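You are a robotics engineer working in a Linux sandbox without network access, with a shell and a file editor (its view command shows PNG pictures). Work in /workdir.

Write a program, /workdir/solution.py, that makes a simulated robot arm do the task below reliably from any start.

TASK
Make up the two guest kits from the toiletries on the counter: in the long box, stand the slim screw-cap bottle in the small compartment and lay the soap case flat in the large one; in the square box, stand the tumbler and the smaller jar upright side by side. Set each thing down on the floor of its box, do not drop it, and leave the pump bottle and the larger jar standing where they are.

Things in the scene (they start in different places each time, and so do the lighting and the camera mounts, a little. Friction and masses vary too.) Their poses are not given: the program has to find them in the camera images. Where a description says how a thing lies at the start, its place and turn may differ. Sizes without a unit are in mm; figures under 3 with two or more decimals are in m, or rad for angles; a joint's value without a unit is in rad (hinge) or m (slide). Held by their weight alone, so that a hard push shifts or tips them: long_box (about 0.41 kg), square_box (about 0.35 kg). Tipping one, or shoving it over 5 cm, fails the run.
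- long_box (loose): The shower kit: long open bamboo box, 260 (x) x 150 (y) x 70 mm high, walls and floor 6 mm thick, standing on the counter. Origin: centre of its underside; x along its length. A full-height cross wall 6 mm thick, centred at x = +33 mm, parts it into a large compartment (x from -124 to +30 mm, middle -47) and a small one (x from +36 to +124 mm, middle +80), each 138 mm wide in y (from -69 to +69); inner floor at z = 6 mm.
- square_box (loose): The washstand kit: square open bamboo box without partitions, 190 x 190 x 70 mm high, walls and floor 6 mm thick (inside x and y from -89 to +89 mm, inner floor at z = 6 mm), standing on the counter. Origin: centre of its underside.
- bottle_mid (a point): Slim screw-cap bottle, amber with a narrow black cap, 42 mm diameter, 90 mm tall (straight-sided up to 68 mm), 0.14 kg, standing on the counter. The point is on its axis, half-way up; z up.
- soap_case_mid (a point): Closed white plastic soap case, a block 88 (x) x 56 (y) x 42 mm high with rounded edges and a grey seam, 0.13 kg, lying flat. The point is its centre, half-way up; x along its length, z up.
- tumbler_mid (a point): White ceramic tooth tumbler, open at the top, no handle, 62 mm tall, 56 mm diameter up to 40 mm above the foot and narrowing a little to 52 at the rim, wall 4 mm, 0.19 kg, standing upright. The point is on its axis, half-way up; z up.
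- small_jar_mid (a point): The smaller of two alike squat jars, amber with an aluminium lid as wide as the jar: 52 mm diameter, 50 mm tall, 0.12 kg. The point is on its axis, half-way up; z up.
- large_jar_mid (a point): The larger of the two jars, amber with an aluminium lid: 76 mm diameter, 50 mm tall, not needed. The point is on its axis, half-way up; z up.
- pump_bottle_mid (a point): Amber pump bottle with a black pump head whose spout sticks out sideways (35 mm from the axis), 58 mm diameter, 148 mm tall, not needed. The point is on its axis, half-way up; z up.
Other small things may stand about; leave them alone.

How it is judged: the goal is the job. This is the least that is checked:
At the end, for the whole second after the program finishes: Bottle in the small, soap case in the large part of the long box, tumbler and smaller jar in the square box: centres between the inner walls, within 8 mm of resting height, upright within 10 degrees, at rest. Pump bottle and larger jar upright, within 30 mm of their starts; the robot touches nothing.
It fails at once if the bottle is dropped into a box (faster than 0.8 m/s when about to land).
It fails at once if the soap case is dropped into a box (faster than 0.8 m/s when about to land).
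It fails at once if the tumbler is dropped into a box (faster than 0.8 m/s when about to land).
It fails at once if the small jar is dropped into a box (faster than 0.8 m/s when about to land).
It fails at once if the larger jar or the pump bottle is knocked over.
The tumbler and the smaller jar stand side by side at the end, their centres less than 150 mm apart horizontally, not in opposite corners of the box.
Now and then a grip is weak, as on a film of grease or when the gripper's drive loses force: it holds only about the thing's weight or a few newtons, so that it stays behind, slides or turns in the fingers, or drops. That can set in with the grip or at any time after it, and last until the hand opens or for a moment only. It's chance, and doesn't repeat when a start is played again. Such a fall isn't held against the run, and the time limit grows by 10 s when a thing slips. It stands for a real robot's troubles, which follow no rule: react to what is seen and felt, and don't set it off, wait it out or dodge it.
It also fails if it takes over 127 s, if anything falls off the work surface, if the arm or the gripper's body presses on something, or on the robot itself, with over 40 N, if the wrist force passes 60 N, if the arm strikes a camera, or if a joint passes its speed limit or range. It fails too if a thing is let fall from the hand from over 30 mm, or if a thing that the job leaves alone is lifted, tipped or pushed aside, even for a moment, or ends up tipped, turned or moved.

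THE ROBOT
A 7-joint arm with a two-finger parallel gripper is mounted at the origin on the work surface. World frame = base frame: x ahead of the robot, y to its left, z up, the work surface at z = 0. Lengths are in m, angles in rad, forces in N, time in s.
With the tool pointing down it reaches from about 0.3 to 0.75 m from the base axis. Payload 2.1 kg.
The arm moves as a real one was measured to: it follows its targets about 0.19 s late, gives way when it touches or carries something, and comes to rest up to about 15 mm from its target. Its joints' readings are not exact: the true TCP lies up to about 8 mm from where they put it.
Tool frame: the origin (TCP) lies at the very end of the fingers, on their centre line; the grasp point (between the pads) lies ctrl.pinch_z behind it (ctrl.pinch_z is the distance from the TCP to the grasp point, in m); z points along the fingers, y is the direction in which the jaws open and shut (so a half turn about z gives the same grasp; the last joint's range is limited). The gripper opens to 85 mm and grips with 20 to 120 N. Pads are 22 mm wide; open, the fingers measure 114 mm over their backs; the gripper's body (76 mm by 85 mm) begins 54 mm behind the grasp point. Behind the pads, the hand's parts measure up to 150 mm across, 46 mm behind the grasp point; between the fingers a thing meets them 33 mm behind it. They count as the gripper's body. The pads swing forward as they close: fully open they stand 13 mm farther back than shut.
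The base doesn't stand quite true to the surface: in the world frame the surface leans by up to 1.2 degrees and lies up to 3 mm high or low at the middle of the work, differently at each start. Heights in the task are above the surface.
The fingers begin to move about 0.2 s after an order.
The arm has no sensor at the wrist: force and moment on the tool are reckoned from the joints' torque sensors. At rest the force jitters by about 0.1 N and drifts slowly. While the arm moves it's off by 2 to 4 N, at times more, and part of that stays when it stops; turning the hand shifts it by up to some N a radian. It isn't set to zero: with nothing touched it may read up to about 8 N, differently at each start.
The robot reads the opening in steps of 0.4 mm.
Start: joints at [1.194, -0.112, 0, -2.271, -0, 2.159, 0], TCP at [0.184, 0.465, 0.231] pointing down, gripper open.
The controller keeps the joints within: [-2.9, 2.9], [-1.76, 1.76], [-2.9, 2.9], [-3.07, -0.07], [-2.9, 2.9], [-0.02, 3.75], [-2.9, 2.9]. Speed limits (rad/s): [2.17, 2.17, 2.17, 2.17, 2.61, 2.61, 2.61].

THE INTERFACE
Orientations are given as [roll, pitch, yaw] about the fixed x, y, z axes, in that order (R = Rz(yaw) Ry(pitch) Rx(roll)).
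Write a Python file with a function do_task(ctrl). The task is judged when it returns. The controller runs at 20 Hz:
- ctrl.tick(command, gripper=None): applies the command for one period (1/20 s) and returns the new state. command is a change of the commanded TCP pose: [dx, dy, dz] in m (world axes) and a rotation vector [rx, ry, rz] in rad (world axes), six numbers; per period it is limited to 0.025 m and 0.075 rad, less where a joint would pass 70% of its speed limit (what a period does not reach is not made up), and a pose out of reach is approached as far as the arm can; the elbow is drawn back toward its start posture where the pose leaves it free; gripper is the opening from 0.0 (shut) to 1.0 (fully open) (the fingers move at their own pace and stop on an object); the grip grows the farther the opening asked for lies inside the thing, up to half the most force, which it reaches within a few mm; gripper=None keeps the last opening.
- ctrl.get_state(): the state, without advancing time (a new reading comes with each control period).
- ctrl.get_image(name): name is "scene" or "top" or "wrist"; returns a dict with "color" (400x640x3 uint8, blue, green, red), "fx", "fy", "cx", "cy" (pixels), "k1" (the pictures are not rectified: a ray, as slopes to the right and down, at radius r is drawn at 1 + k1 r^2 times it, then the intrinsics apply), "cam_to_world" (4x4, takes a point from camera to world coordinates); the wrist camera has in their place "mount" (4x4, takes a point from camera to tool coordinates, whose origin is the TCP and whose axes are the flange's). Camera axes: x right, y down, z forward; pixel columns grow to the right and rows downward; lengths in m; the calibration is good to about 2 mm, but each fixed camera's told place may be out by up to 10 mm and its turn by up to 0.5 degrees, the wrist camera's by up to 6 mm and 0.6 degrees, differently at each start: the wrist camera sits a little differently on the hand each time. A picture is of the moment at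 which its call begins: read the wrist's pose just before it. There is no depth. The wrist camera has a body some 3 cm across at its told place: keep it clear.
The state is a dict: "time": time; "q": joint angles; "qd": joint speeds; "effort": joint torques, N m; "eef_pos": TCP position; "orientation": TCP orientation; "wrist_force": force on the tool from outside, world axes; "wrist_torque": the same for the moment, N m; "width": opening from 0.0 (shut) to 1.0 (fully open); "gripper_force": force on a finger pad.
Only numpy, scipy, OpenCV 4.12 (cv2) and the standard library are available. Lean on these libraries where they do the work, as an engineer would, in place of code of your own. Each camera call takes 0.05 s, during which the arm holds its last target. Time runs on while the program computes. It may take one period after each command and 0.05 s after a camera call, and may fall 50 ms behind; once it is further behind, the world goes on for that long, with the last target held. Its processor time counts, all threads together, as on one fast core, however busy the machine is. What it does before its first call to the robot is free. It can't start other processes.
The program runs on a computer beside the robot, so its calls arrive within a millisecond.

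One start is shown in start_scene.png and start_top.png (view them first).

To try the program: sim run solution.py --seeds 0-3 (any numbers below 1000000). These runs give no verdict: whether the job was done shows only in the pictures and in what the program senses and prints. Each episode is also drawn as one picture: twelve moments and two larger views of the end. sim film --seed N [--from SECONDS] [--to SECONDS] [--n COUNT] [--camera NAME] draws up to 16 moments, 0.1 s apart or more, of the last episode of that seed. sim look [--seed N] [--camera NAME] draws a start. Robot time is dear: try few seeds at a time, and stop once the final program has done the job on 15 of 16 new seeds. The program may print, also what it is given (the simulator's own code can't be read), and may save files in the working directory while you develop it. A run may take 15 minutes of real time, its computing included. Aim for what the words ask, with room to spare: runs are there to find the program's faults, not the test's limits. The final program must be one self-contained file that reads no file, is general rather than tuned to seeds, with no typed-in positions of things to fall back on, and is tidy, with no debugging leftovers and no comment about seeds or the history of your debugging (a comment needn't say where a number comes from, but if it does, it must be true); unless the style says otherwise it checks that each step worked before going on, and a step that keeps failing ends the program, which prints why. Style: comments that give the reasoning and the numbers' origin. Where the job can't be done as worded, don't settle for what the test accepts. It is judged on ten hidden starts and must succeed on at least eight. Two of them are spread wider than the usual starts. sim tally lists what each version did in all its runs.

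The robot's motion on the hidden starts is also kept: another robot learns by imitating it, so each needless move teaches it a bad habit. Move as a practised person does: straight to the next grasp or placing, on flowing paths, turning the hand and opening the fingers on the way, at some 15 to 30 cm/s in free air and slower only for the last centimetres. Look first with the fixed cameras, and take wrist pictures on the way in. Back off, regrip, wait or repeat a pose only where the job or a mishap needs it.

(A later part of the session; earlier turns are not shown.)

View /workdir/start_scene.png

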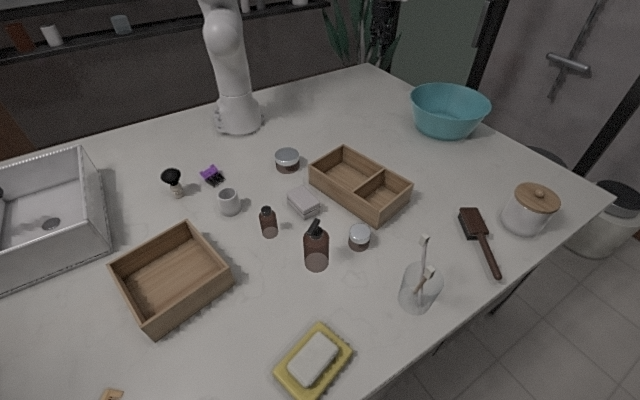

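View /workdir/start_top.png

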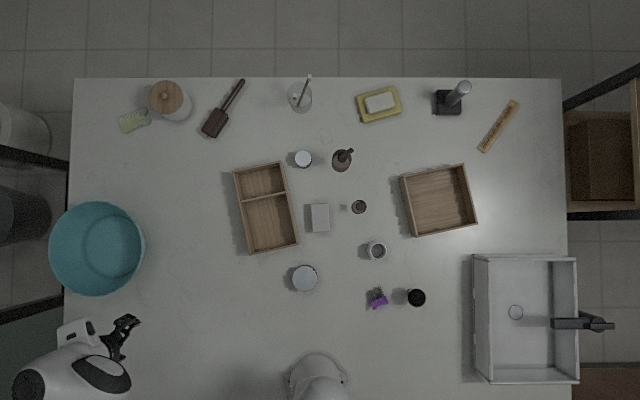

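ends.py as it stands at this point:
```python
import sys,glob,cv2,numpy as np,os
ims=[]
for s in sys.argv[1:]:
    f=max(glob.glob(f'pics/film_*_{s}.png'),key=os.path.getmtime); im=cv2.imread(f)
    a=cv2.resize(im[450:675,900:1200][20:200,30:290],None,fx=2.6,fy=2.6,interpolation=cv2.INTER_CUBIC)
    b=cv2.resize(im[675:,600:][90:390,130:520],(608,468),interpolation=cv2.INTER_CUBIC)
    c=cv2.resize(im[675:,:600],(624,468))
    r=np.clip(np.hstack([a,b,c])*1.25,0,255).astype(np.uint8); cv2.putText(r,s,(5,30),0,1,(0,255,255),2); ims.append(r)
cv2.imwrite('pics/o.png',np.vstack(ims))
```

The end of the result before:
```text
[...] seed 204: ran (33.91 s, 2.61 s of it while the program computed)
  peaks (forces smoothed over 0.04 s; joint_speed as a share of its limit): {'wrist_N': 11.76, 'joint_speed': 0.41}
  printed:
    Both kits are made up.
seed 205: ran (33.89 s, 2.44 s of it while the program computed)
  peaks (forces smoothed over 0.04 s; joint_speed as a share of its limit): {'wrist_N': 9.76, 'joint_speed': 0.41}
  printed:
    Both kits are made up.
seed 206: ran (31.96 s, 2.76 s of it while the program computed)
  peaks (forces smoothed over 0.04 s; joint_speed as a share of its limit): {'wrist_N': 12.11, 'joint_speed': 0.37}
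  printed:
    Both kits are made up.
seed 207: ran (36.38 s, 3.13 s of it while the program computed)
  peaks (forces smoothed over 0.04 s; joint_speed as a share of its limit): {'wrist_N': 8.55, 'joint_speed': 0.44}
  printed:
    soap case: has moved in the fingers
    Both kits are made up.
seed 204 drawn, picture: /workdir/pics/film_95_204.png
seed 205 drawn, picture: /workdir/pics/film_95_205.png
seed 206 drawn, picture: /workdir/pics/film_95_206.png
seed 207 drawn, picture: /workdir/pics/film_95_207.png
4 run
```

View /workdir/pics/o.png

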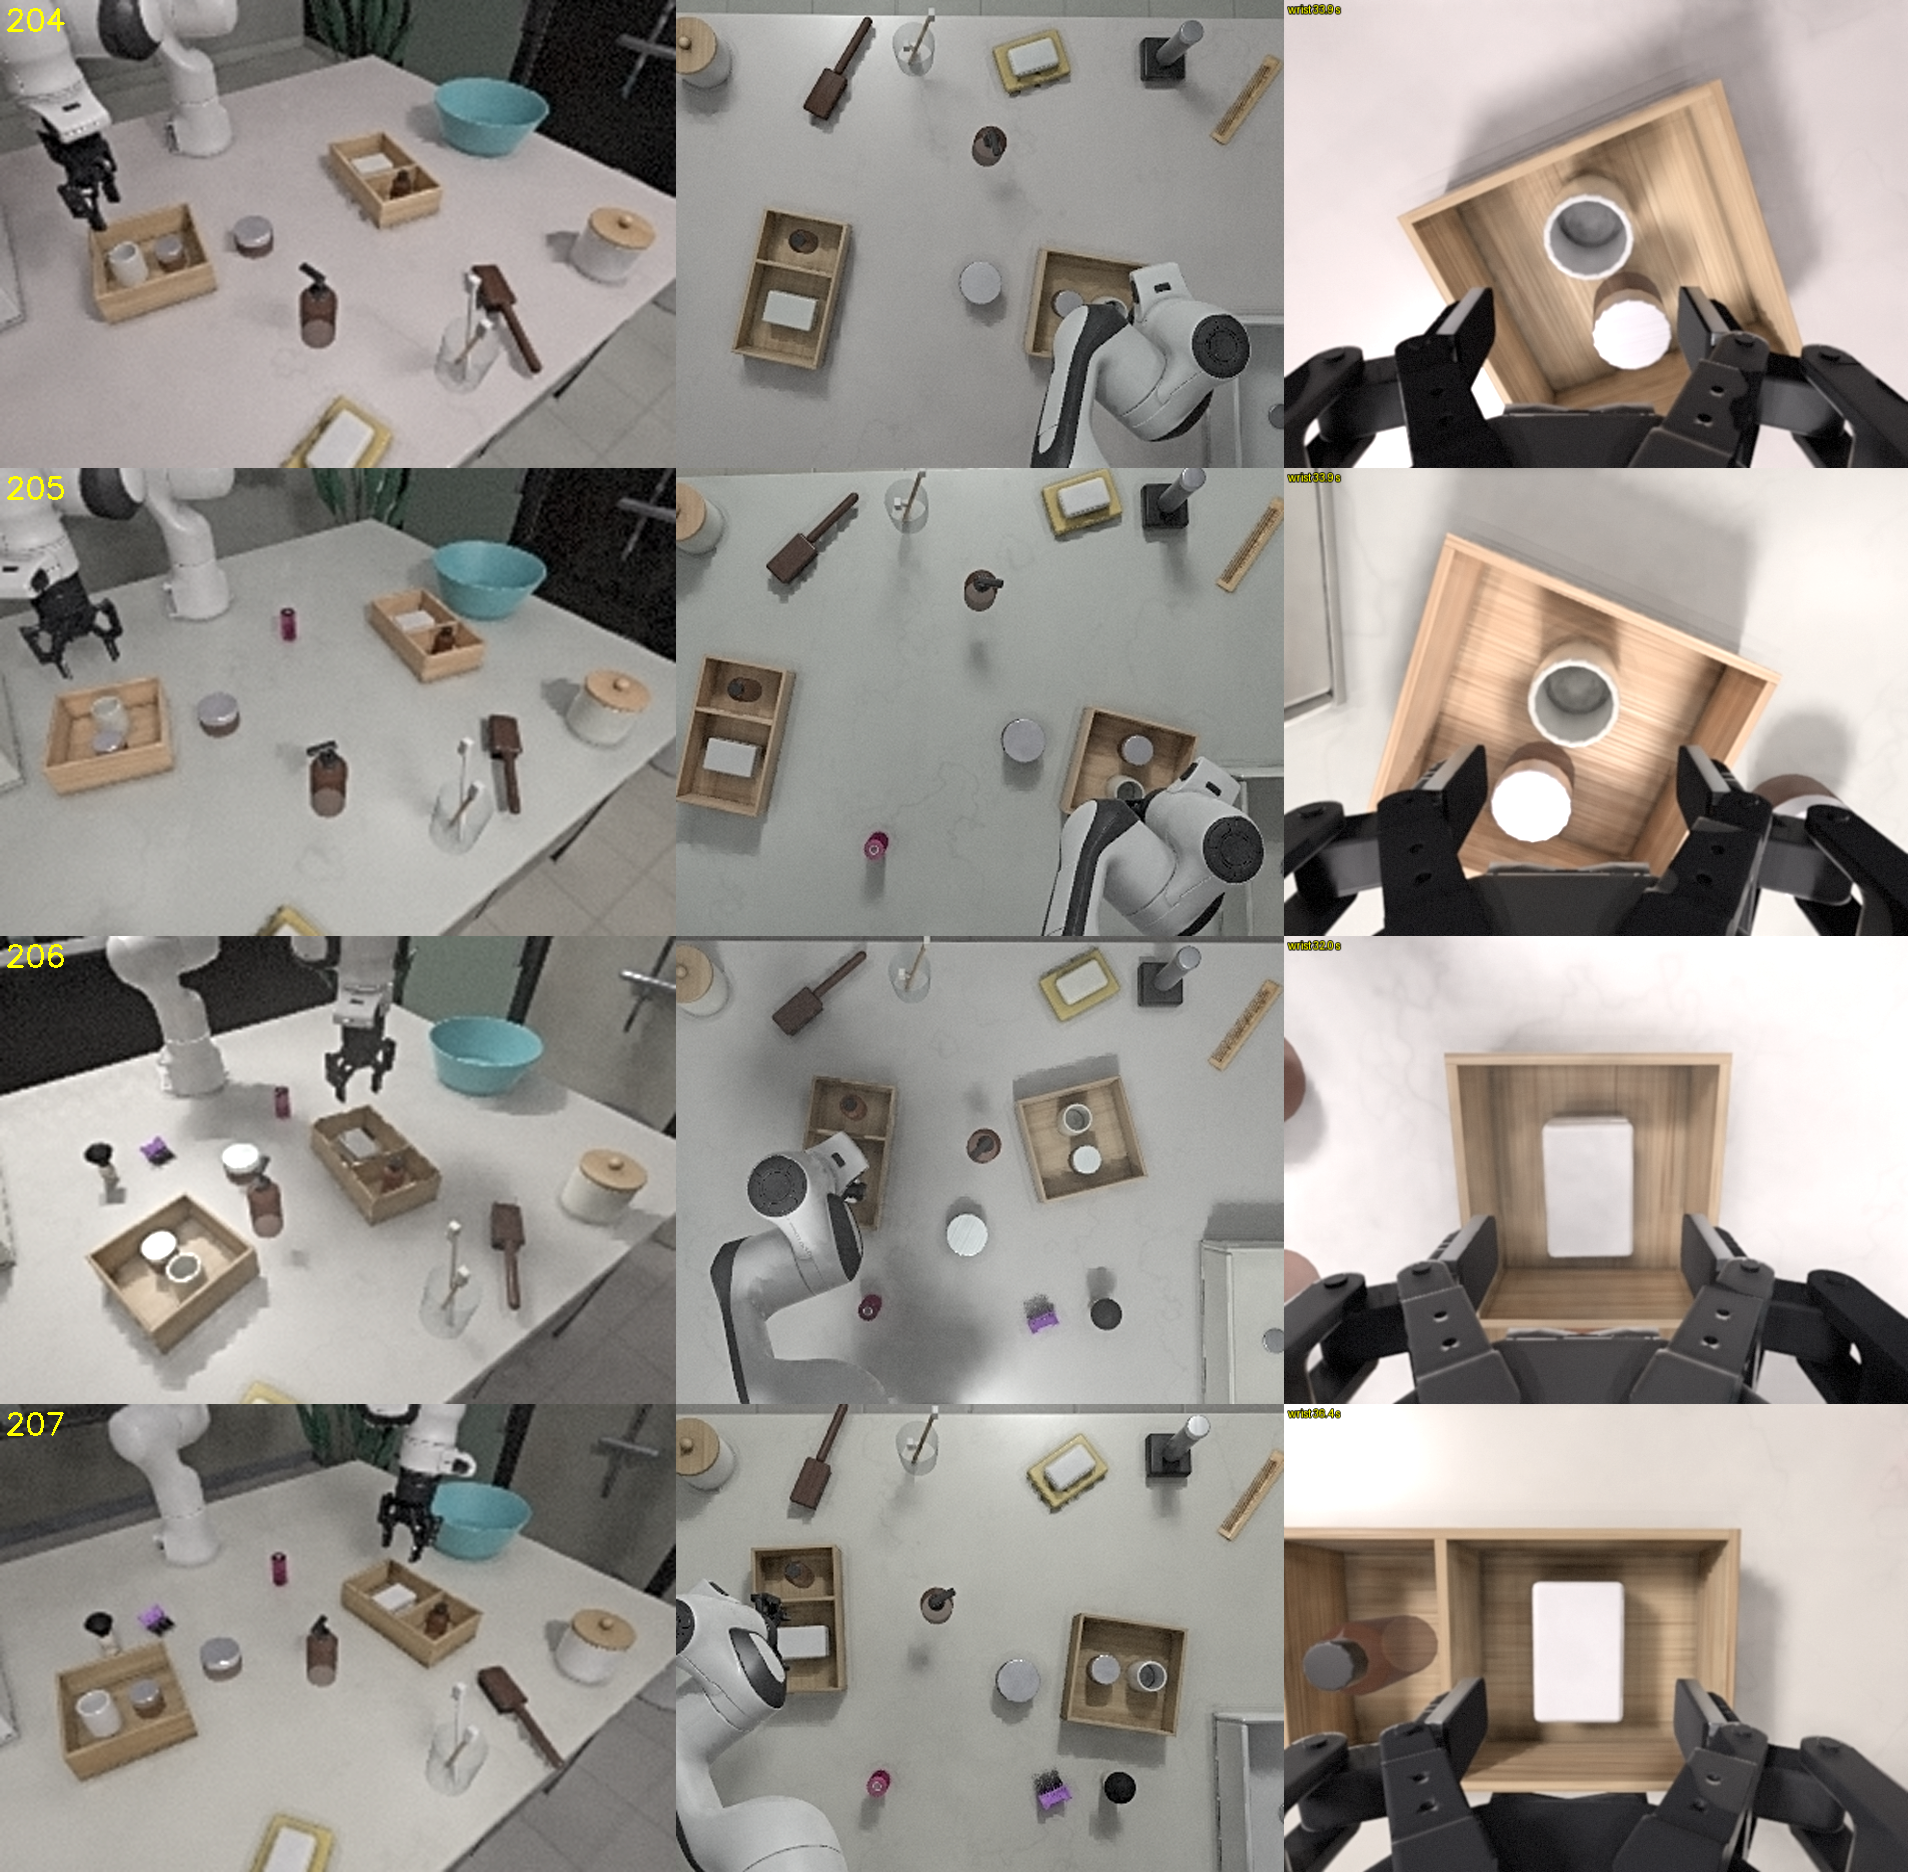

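```bash
cd /workdir; sim film --seed 207 --from 29 --to 35 --n 16 --camera wrist; sim run solution.py --seeds 208-211; python3 ends.py 208 209 210 211; cp $(ls -t pics/part_*_207.png | head -1) pics/p.png
```

View /workdir/pics/p.png

View /workdir/pics/o.png

```text
picture: /workdir/pics/part_3_207.png
seed 208: ran (33.33 s, 3.23 s of it while the program computed)
  peaks (forces smoothed over 0.04 s; joint_speed as a share of its limit): {'wrist_N': 9.08, 'joint_speed': 0.45}
  printed:
    Both kits are made up.
seed 209: ran (33.14 s, 2.74 s of it while the program computed)
  peaks (forces smoothed over 0.04 s; joint_speed as a share of its limit): {'wrist_N': 9.51, 'joint_speed': 0.56}
  printed:
    tumbler: the hand met something
    Both kits are made up.
seed 210: ran (35.59 s, 2.49 s of it while the program computed)
  peaks (forces smoothed over 0.04 s; joint_speed as a share of its limit): {'wrist_N': 8.98, 'joint_speed': 0.38}
  printed:
    Both kits are made up.
seed 211: ran (36.51 s, 2.56 s of it while the program computed)
  peaks (forces smoothed over 0.04 s; joint_speed as a share of its limit): {'wrist_N': 12.99, 'joint_speed': 0.4}
  printed:
    soap case: not where it was seen
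    soap case: not where it was seen
    Both kits are made up.
seed 208 drawn, picture: /workdir/pics/film_99_208.png
seed 209 drawn, picture: /workdir/pics/film_99_209.png
seed 210 drawn, picture: /workdir/pics/film_99_210.png
seed 211 drawn, picture: /workdir/pics/film_99_211.png
4 run
```

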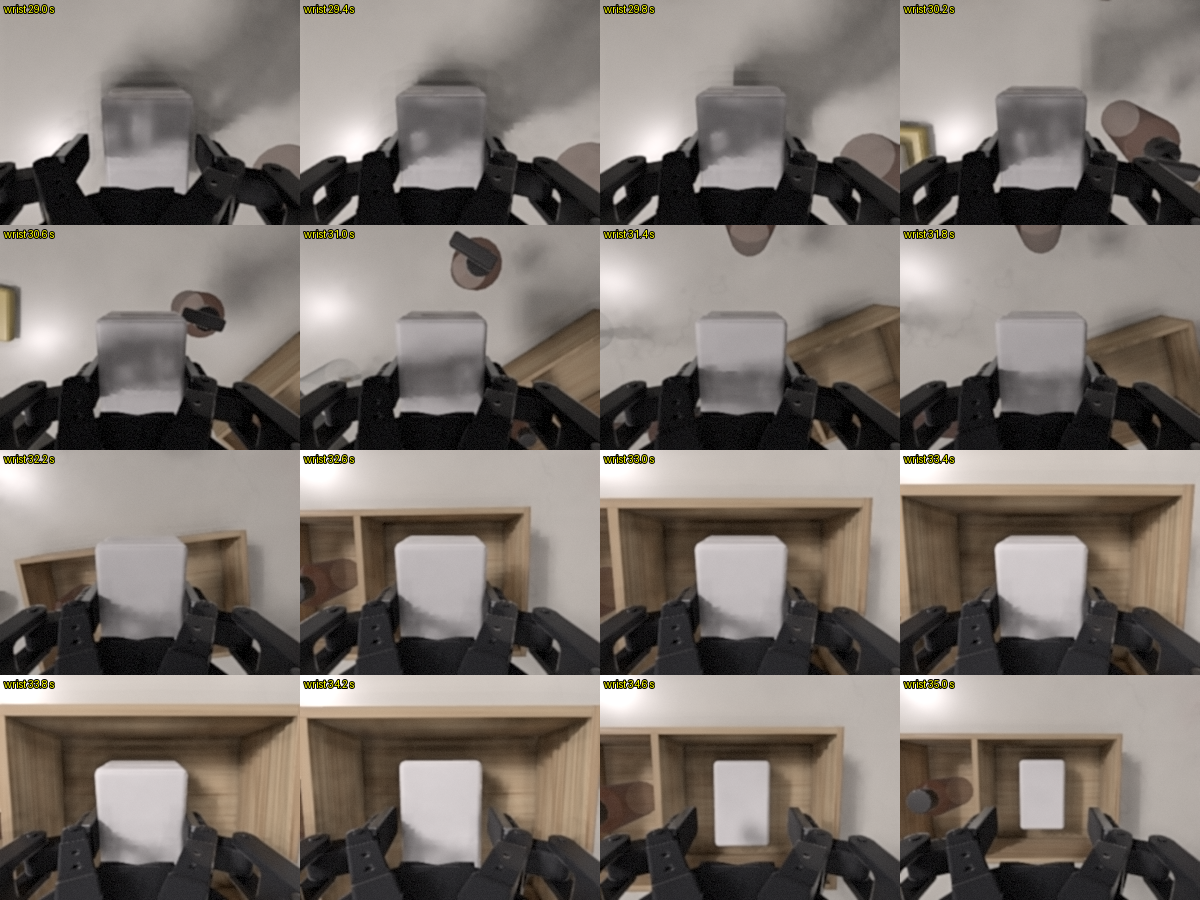

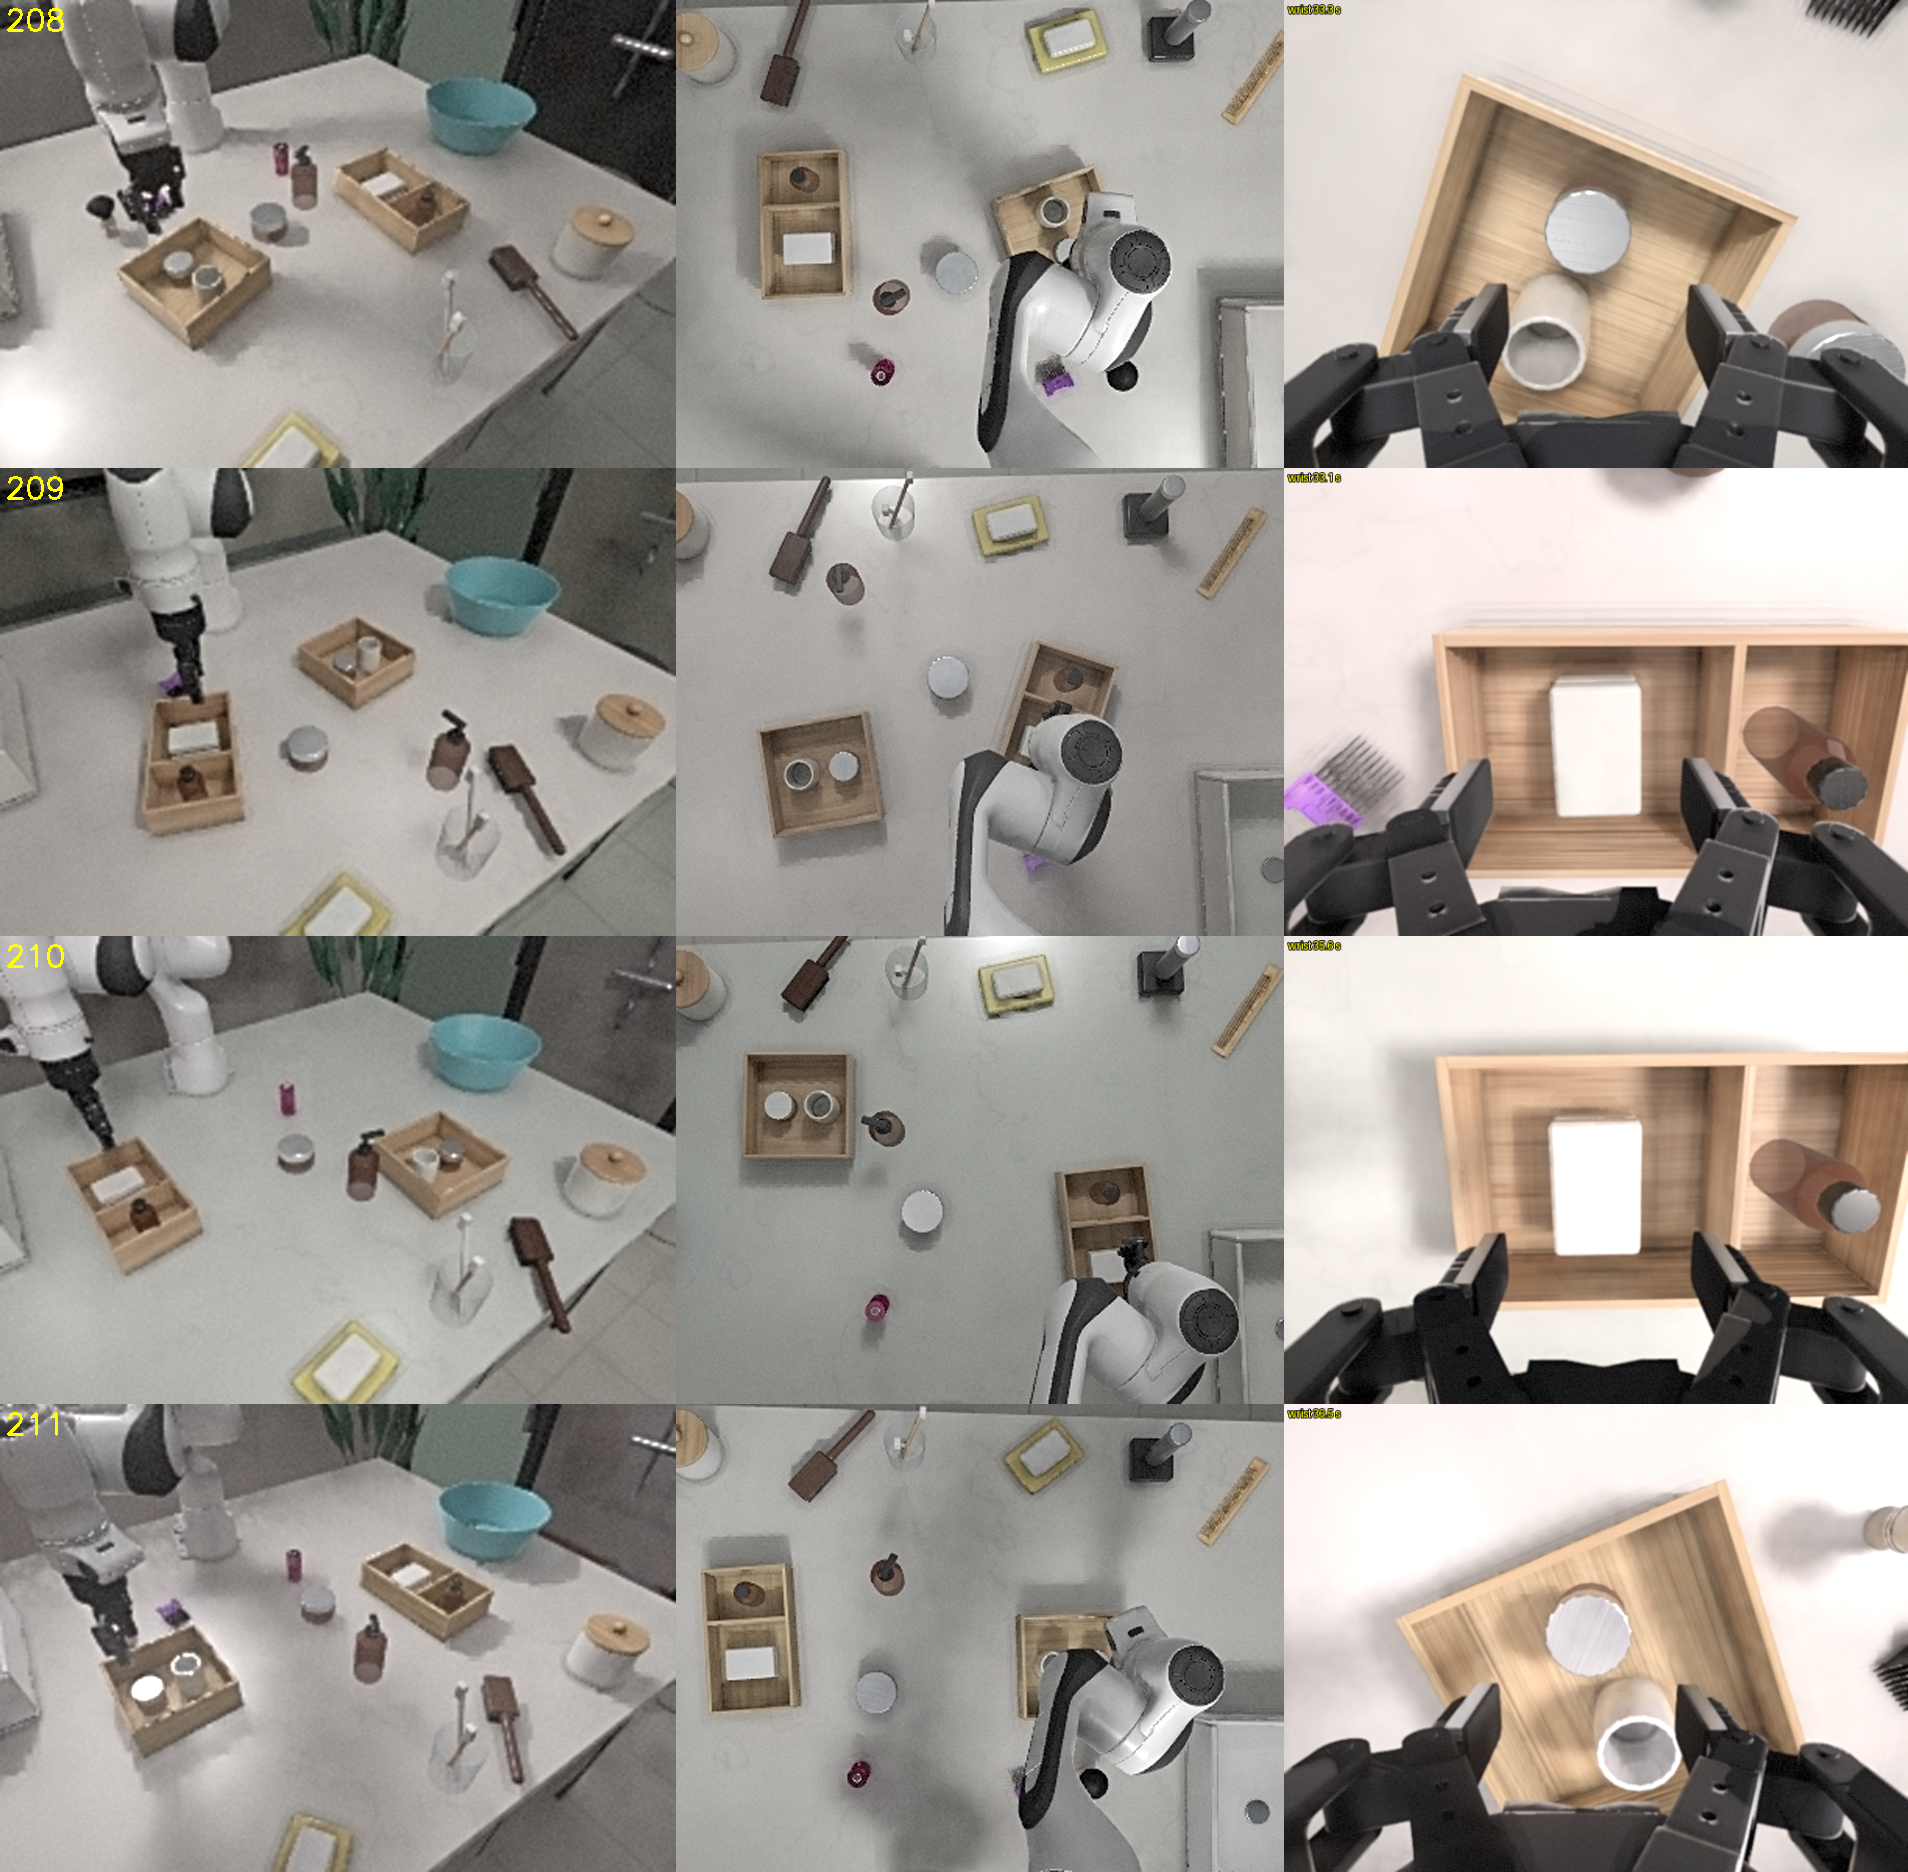

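```bash
cd /workdir; sim run dev.py --seeds 207,209,211 > a.txt 2>&1; cut -c1-200 a.txt; cat wv.py; ls runs
```

```text
seed 207: ran (37.03 s, 1.93 s of it while the program computed)
  peaks (forces smoothed over 0.04 s; joint_speed as a share of its limit): {'wrist_N': 8.13, 'joint_speed': 0.44}
  printed:
    next small jar 2.12 [0.52 0.09 0.01 1.4  0.  ] 0.07 [12.43]
    grip small jar 5.92 50.66 62.80 [-1.56 -1.35 15.79] [1.59 1.17 2.28]
    down small jar 9.82 3.12 [ 1.5  -0.77  9.66] [-2.4 -1.8 -1.5 -1.7 -1.5 -1.5 -1.8 15.3] [23.5 22.1 21.2 20.4 19.7 18.8 17.8 16.6]
    next bottle 10.12 [ 0.47 -0.03  0.04  0.52  0.  ] 0.06 [31.16]
    placed small jar 1.00 [37.48 -3.36  6.  ]
    grip bottle 13.12 40.18 60.58 [-0.04  0.22 40.58] [-0.03  0.11 -0.59]
    down bottle 16.32 3.88 [-0.89 -2.08  8.66] [-2.6 -2.5 -2.4 -2.7 -2.8 -2.8 -2.7 14.7] [26.8 25.  23.6 22.4 21.3 20.1 18.9 17.4]
    next tumbler 16.62 [0.63 0.09 0.02 0.35 0.  ] 0.08 [14.23]
    placed bottle 0.98 [80.42 -4.27  6.  ]
    grip tumbler 19.43 53.80 65.25 [-0.52  1.02 20.2 ] [0.09 1.1  3.49]
    down tumbler 24.07 4.07 [ 1.72 -0.89 13.33] [-3.3 -3.  -2.8 -3.1 -3.1 -2.9 -2.5  7. ] [22.  21.4 20.8 20.  19.1 17.9 16.4 16.3]
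    next soap case 24.38 [ 0.61 -0.1   0.01  0.6   0.  ] 0.08 [18.16]
    placed tumbler 0.96 [-42.56  -3.09   6.  ]
    grip soap case 27.82 54.85 66.07 [-1.   -0.96 16.55] [ 1.32 -0.21  3.84]
    soap case: the grip has weakened
    down soap case 29.38 -1.78 [-2.3   0.29  7.97] [-3.  -3.1 -3.2 -0.  -1.4 -1.1 -0.1  0.5] [29.6 24.8 21.1 18.3 16.6 16.2 16.3 16.3]
    next soap case 29.68 [ 0.61 -0.1   0.01  0.6   0.  ] 0.08 [18.25]
    grip soap case 30.18 54.85 65.92 [-1.91 -1.61 17.09] [ 2.39 -0.19  4.39]
    down soap case 34.23 5.22 [0.51 0.08 9.12] [-1.4 -0.9 -0.8 -0.7 -0.9 -0.5 -0.8  7.1] [26.3 24.8 23.7 22.7 21.9 21.  19.9 18.7]
    placed soap case 0.84 [-43.79  -0.08   6.  ]
    Both kits are made up.
    end 35.675
seed 209: ran (35.26 s, 2.36 s of it while the program computed)
  peaks (forces smoothed over 0.04 s; joint_speed as a share of its limit): {'wrist_N': 10.61, 'joint_speed': 0.55}
  printed:
    next small jar 2.56 [0.45 0.01 0.01 1.22 0.  ] 0.07 [29.62]
    grip small jar 6.21 50.66 63.01 [ 0.89 -1.   14.02] [ 0.65 -1.15  0.5 ]
    down small jar 8.86 4.25 [ 1.61  0.76 11.32] [-6.9 -6.6 -6.3 -6.2 -6.4 -6.4 -5.6  5.6] [21.8 20.7 20.  19.3 18.7 17.9 16.8 16.4]
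    next tumbler 9.16 [ 0.69 -0.01  0.02  1.57  0.  ] 0.08 [25.6]
    placed small jar 0.90 [  4.25 -41.57   6.  ]
    grip tumbler 12.66 54.85 64.22 [-2.03 -0.43 20.68] [0.32 1.8  3.99]
    tumbler: the hand met something
    down tumbler 16.31 4.08 [1.38 0.89 9.87] [-8.3 -8.  -8.4 -8.4 -8.5 -8.6 -8.6  1.6] [22.9 21.7 20.8 20.3 19.7 19.  18.1 17. ]
    next bottle 16.61 [0.68 0.11 0.04 0.7  0.25] 0.06 [14.51]
    placed tumbler 1.00 [ 3.95 37.75  6.  ]
    grip bottle 19.96 40.18 62.61 [-18.26  -0.6   41.16] [2.15 0.82 2.63]
    down bottle 23.66 6.25 [ 2.22 -0.85 12.48] [-7.4 -7.2 -7.1 -6.8 -6.8 -6.5 -5.8 -3.4] [23.  21.9 21.2 20.7 20.1 19.4 18.3 18.3]
    next soap case 23.96 [ 0.69 -0.16  0.01 -1.37  0.  ] 0.08 [18.58]
    placed bottle 1.00 [84.43 -2.04  6.  ]
    grip soap case 27.16 54.85 65.88 [26.52  0.74 15.9 ] [0.91 0.62 3.34]
    soap case: the grip has weakened
    down soap case 28.21 4.19 [-0.1  -0.28  6.69] [-6.5 -6.1 -6.3 -5.5 -5.9 -5.8 -6.9  4.4] [43.1 42.7 41.  38.4 35.2 31.7 28.3 24.9]
    next soap case 28.51 [ 0.69 -0.17  0.01 -1.36  0.  ] 0.08 [16.25]
    grip soap case 29.26 54.85 66.85 [25.67 -0.61 13.87] [-0.82 -0.45  1.01]
    down soap case 32.41 2.32 [ 2.47 -1.76 12.46] [-6.  -5.8 -5.8 -6.1 -5.5 -5.3 -3.8  5.6] [20.  19.5 19.  18.3 17.4 16.2 14.7 14.4]
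    placed soap case 0.91 [-43.68  -1.35   6.  ]
    Both kits are made up.
    end 33.9083
seed 211: ran (50.69 s, 8.94 s of it while the program computed)
  peaks (forces smoothed over 0.04 s; joint_speed as a share of its limit): {'wrist_N': 24.1, 'joint_speed': 0.5}
  printed:
    next soap case 2.85 [0.48 0.02 0.01 1.25 0.  ] 0.08 [16.61]
    soap case: not where it was seen
    soap case: the hand met something
    next tumbler 15.57 [ 0.4  -0.11  0.02  1.22  0.  ] 0.08 [22.4]
    tumbler: not where it was seen
    next tumbler 18.17 [ 0.44 -0.11  0.02  1.22  0.  ] 0.08 [21.78]
    grip tumbler 20.57 53.10 66.59 [ 0.18 -1.77 20.01] [ 1.57 -0.75  3.3 ]
    tumbler: the hand met something
    down tumbler 23.57 4.65 [ 2.19 -1.64 12.45] [-4.3 -4.1 -4.4 -4.6 -4.8 -5.2 -4.   2.1] [23.  22.  21.2 20.4 19.5 18.3 16.9 16.8]
    next bottle 23.87 [ 0.6  -0.03  0.04  0.52  0.  ] 0.06 [19.8]
    placed tumbler 1.00 [ 2.81 36.64  6.  ]
    bottle: not where it was seen
    next bottle 27.22 [ 0.63 -0.03  0.04  0.52  0.  ] 0.06 [11.51]
    grip bottle 28.82 40.18 60.81 [ 0.18  0.39 43.71] [-0.36  0.25  2.54]
    bottle: the hand met something
    down bottle 33.72 5.22 [-3.22 -1.42  9.64] [-4.1 -4.2 -4.2 -4.3 -3.9 -3.8 -3.6 13. ] [25.5 23.8 22.6 21.9 21.2 20.5 19.7 18.5]
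    next soap case 34.02 [0.48 0.02 0.01 1.31 0.  ] 0.08 [15.81]
    placed bottle 0.98 [78.65 -1.76  6.  ]
    grip soap case 37.32 54.85 65.03 [-1.34 -2.31 13.54] [2.56 0.71 0.83]
    down soap case 40.42 3.67 [0.9  0.65 9.98] [-3.4 -3.3 -2.9 -2.8 -2.7 -2.5 -0.5  1.9] [23.2 22.1 21.3 20.7 20.  19.1 18.  16.6]
    next small jar 40.72 [ 0.69 -0.1   0.01  1.4   0.  ] 0.07 [68.]
    placed soap case 1.00 [-44.48   3.22   6.  ]
    grip small jar 44.82 50.31 63.19 [-1.99 -1.01 16.99] [1.27 1.57 3.49]
    down small jar 47.87 6.37 [ 0.64 -0.39  9.43] [-3.7 -3.9 -3.6 -3.4 -3.  -3.3 -3.  12.2] [26.  24.  22.6 21.8 21.3 20.8 20.3 19.5]
    placed small jar 0.78 [  2.95 -39.06   6.  ]
    Both kits are made up.
    end 49.3167
seed 207 drawn, picture: /workdir/pics/film_102_207.png
seed 209 drawn, picture: /workdir/pics/film_102_209.png
seed 211 drawn, picture: /workdir/pics/film_102_211.png
3 run
import pickle,sys,glob,numpy as np,cv2,dev as S
from scipy.spatial.transform import Rotation as Ro
def P(s):
    T=S.pose(s['eef_pos']);T[:3,:3]=Ro.from_euler('xyz',s['orientation']).as_matrix();return T
R=pickle.load(open(sorted(glob.glob('runs/*'))[int(sys.argv[1])],'rb'))
a,b=float(sys.argv[2]),float(sys.argv[3]); ims=[]
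SH={**S.BOXES,**S.TOILETRIES}
pics=[p for p in R['pics'] if p[0]=='wrist' and p[3]]
for k,(n,st,shot,(base,mount,Ts,held,grip)) in enumerate(pics):
    if not a<=st['time']<=b: continue
    im=shot['color'].copy()
    for col,(bs,TT) in (((0,0,255),(base,Ts)),((0,255,0),(pics[min(k+1,len(pics)-1)][3][0],pics[min(k+1,len(pics)-1)][3][2]))):
        v=S.View([shot],bs@P(st)@mount); th=[S.Thing(n,SH[n],bs@P(st)@grip if n==held else T) for n,T in TT.items()]
        for t in th:
            for p in v.outline(t,th)[1]:
                if abs(p).max()<2000: cv2.circle(im,tuple(int(round(x)) for x in p),1,col,-1)
    cv2.putText(im,'%.2f'%st['time'],(5,20),0,.7,(255,255,0),2); ims.append(im)
ims=ims[::int(sys.argv[4]) if len(sys.argv)>4 else 1][:12]
while len(ims)%3: ims.append(ims[0]*0)
cv2.imwrite('pics/o.png',np.vstack([np.hstack(ims[i:i+3]) for i in range(0,len(ims),3)]))
r1799217270_22758.pkl
r1799217276_22757.pkl
r1799217313_22760.pkl
```

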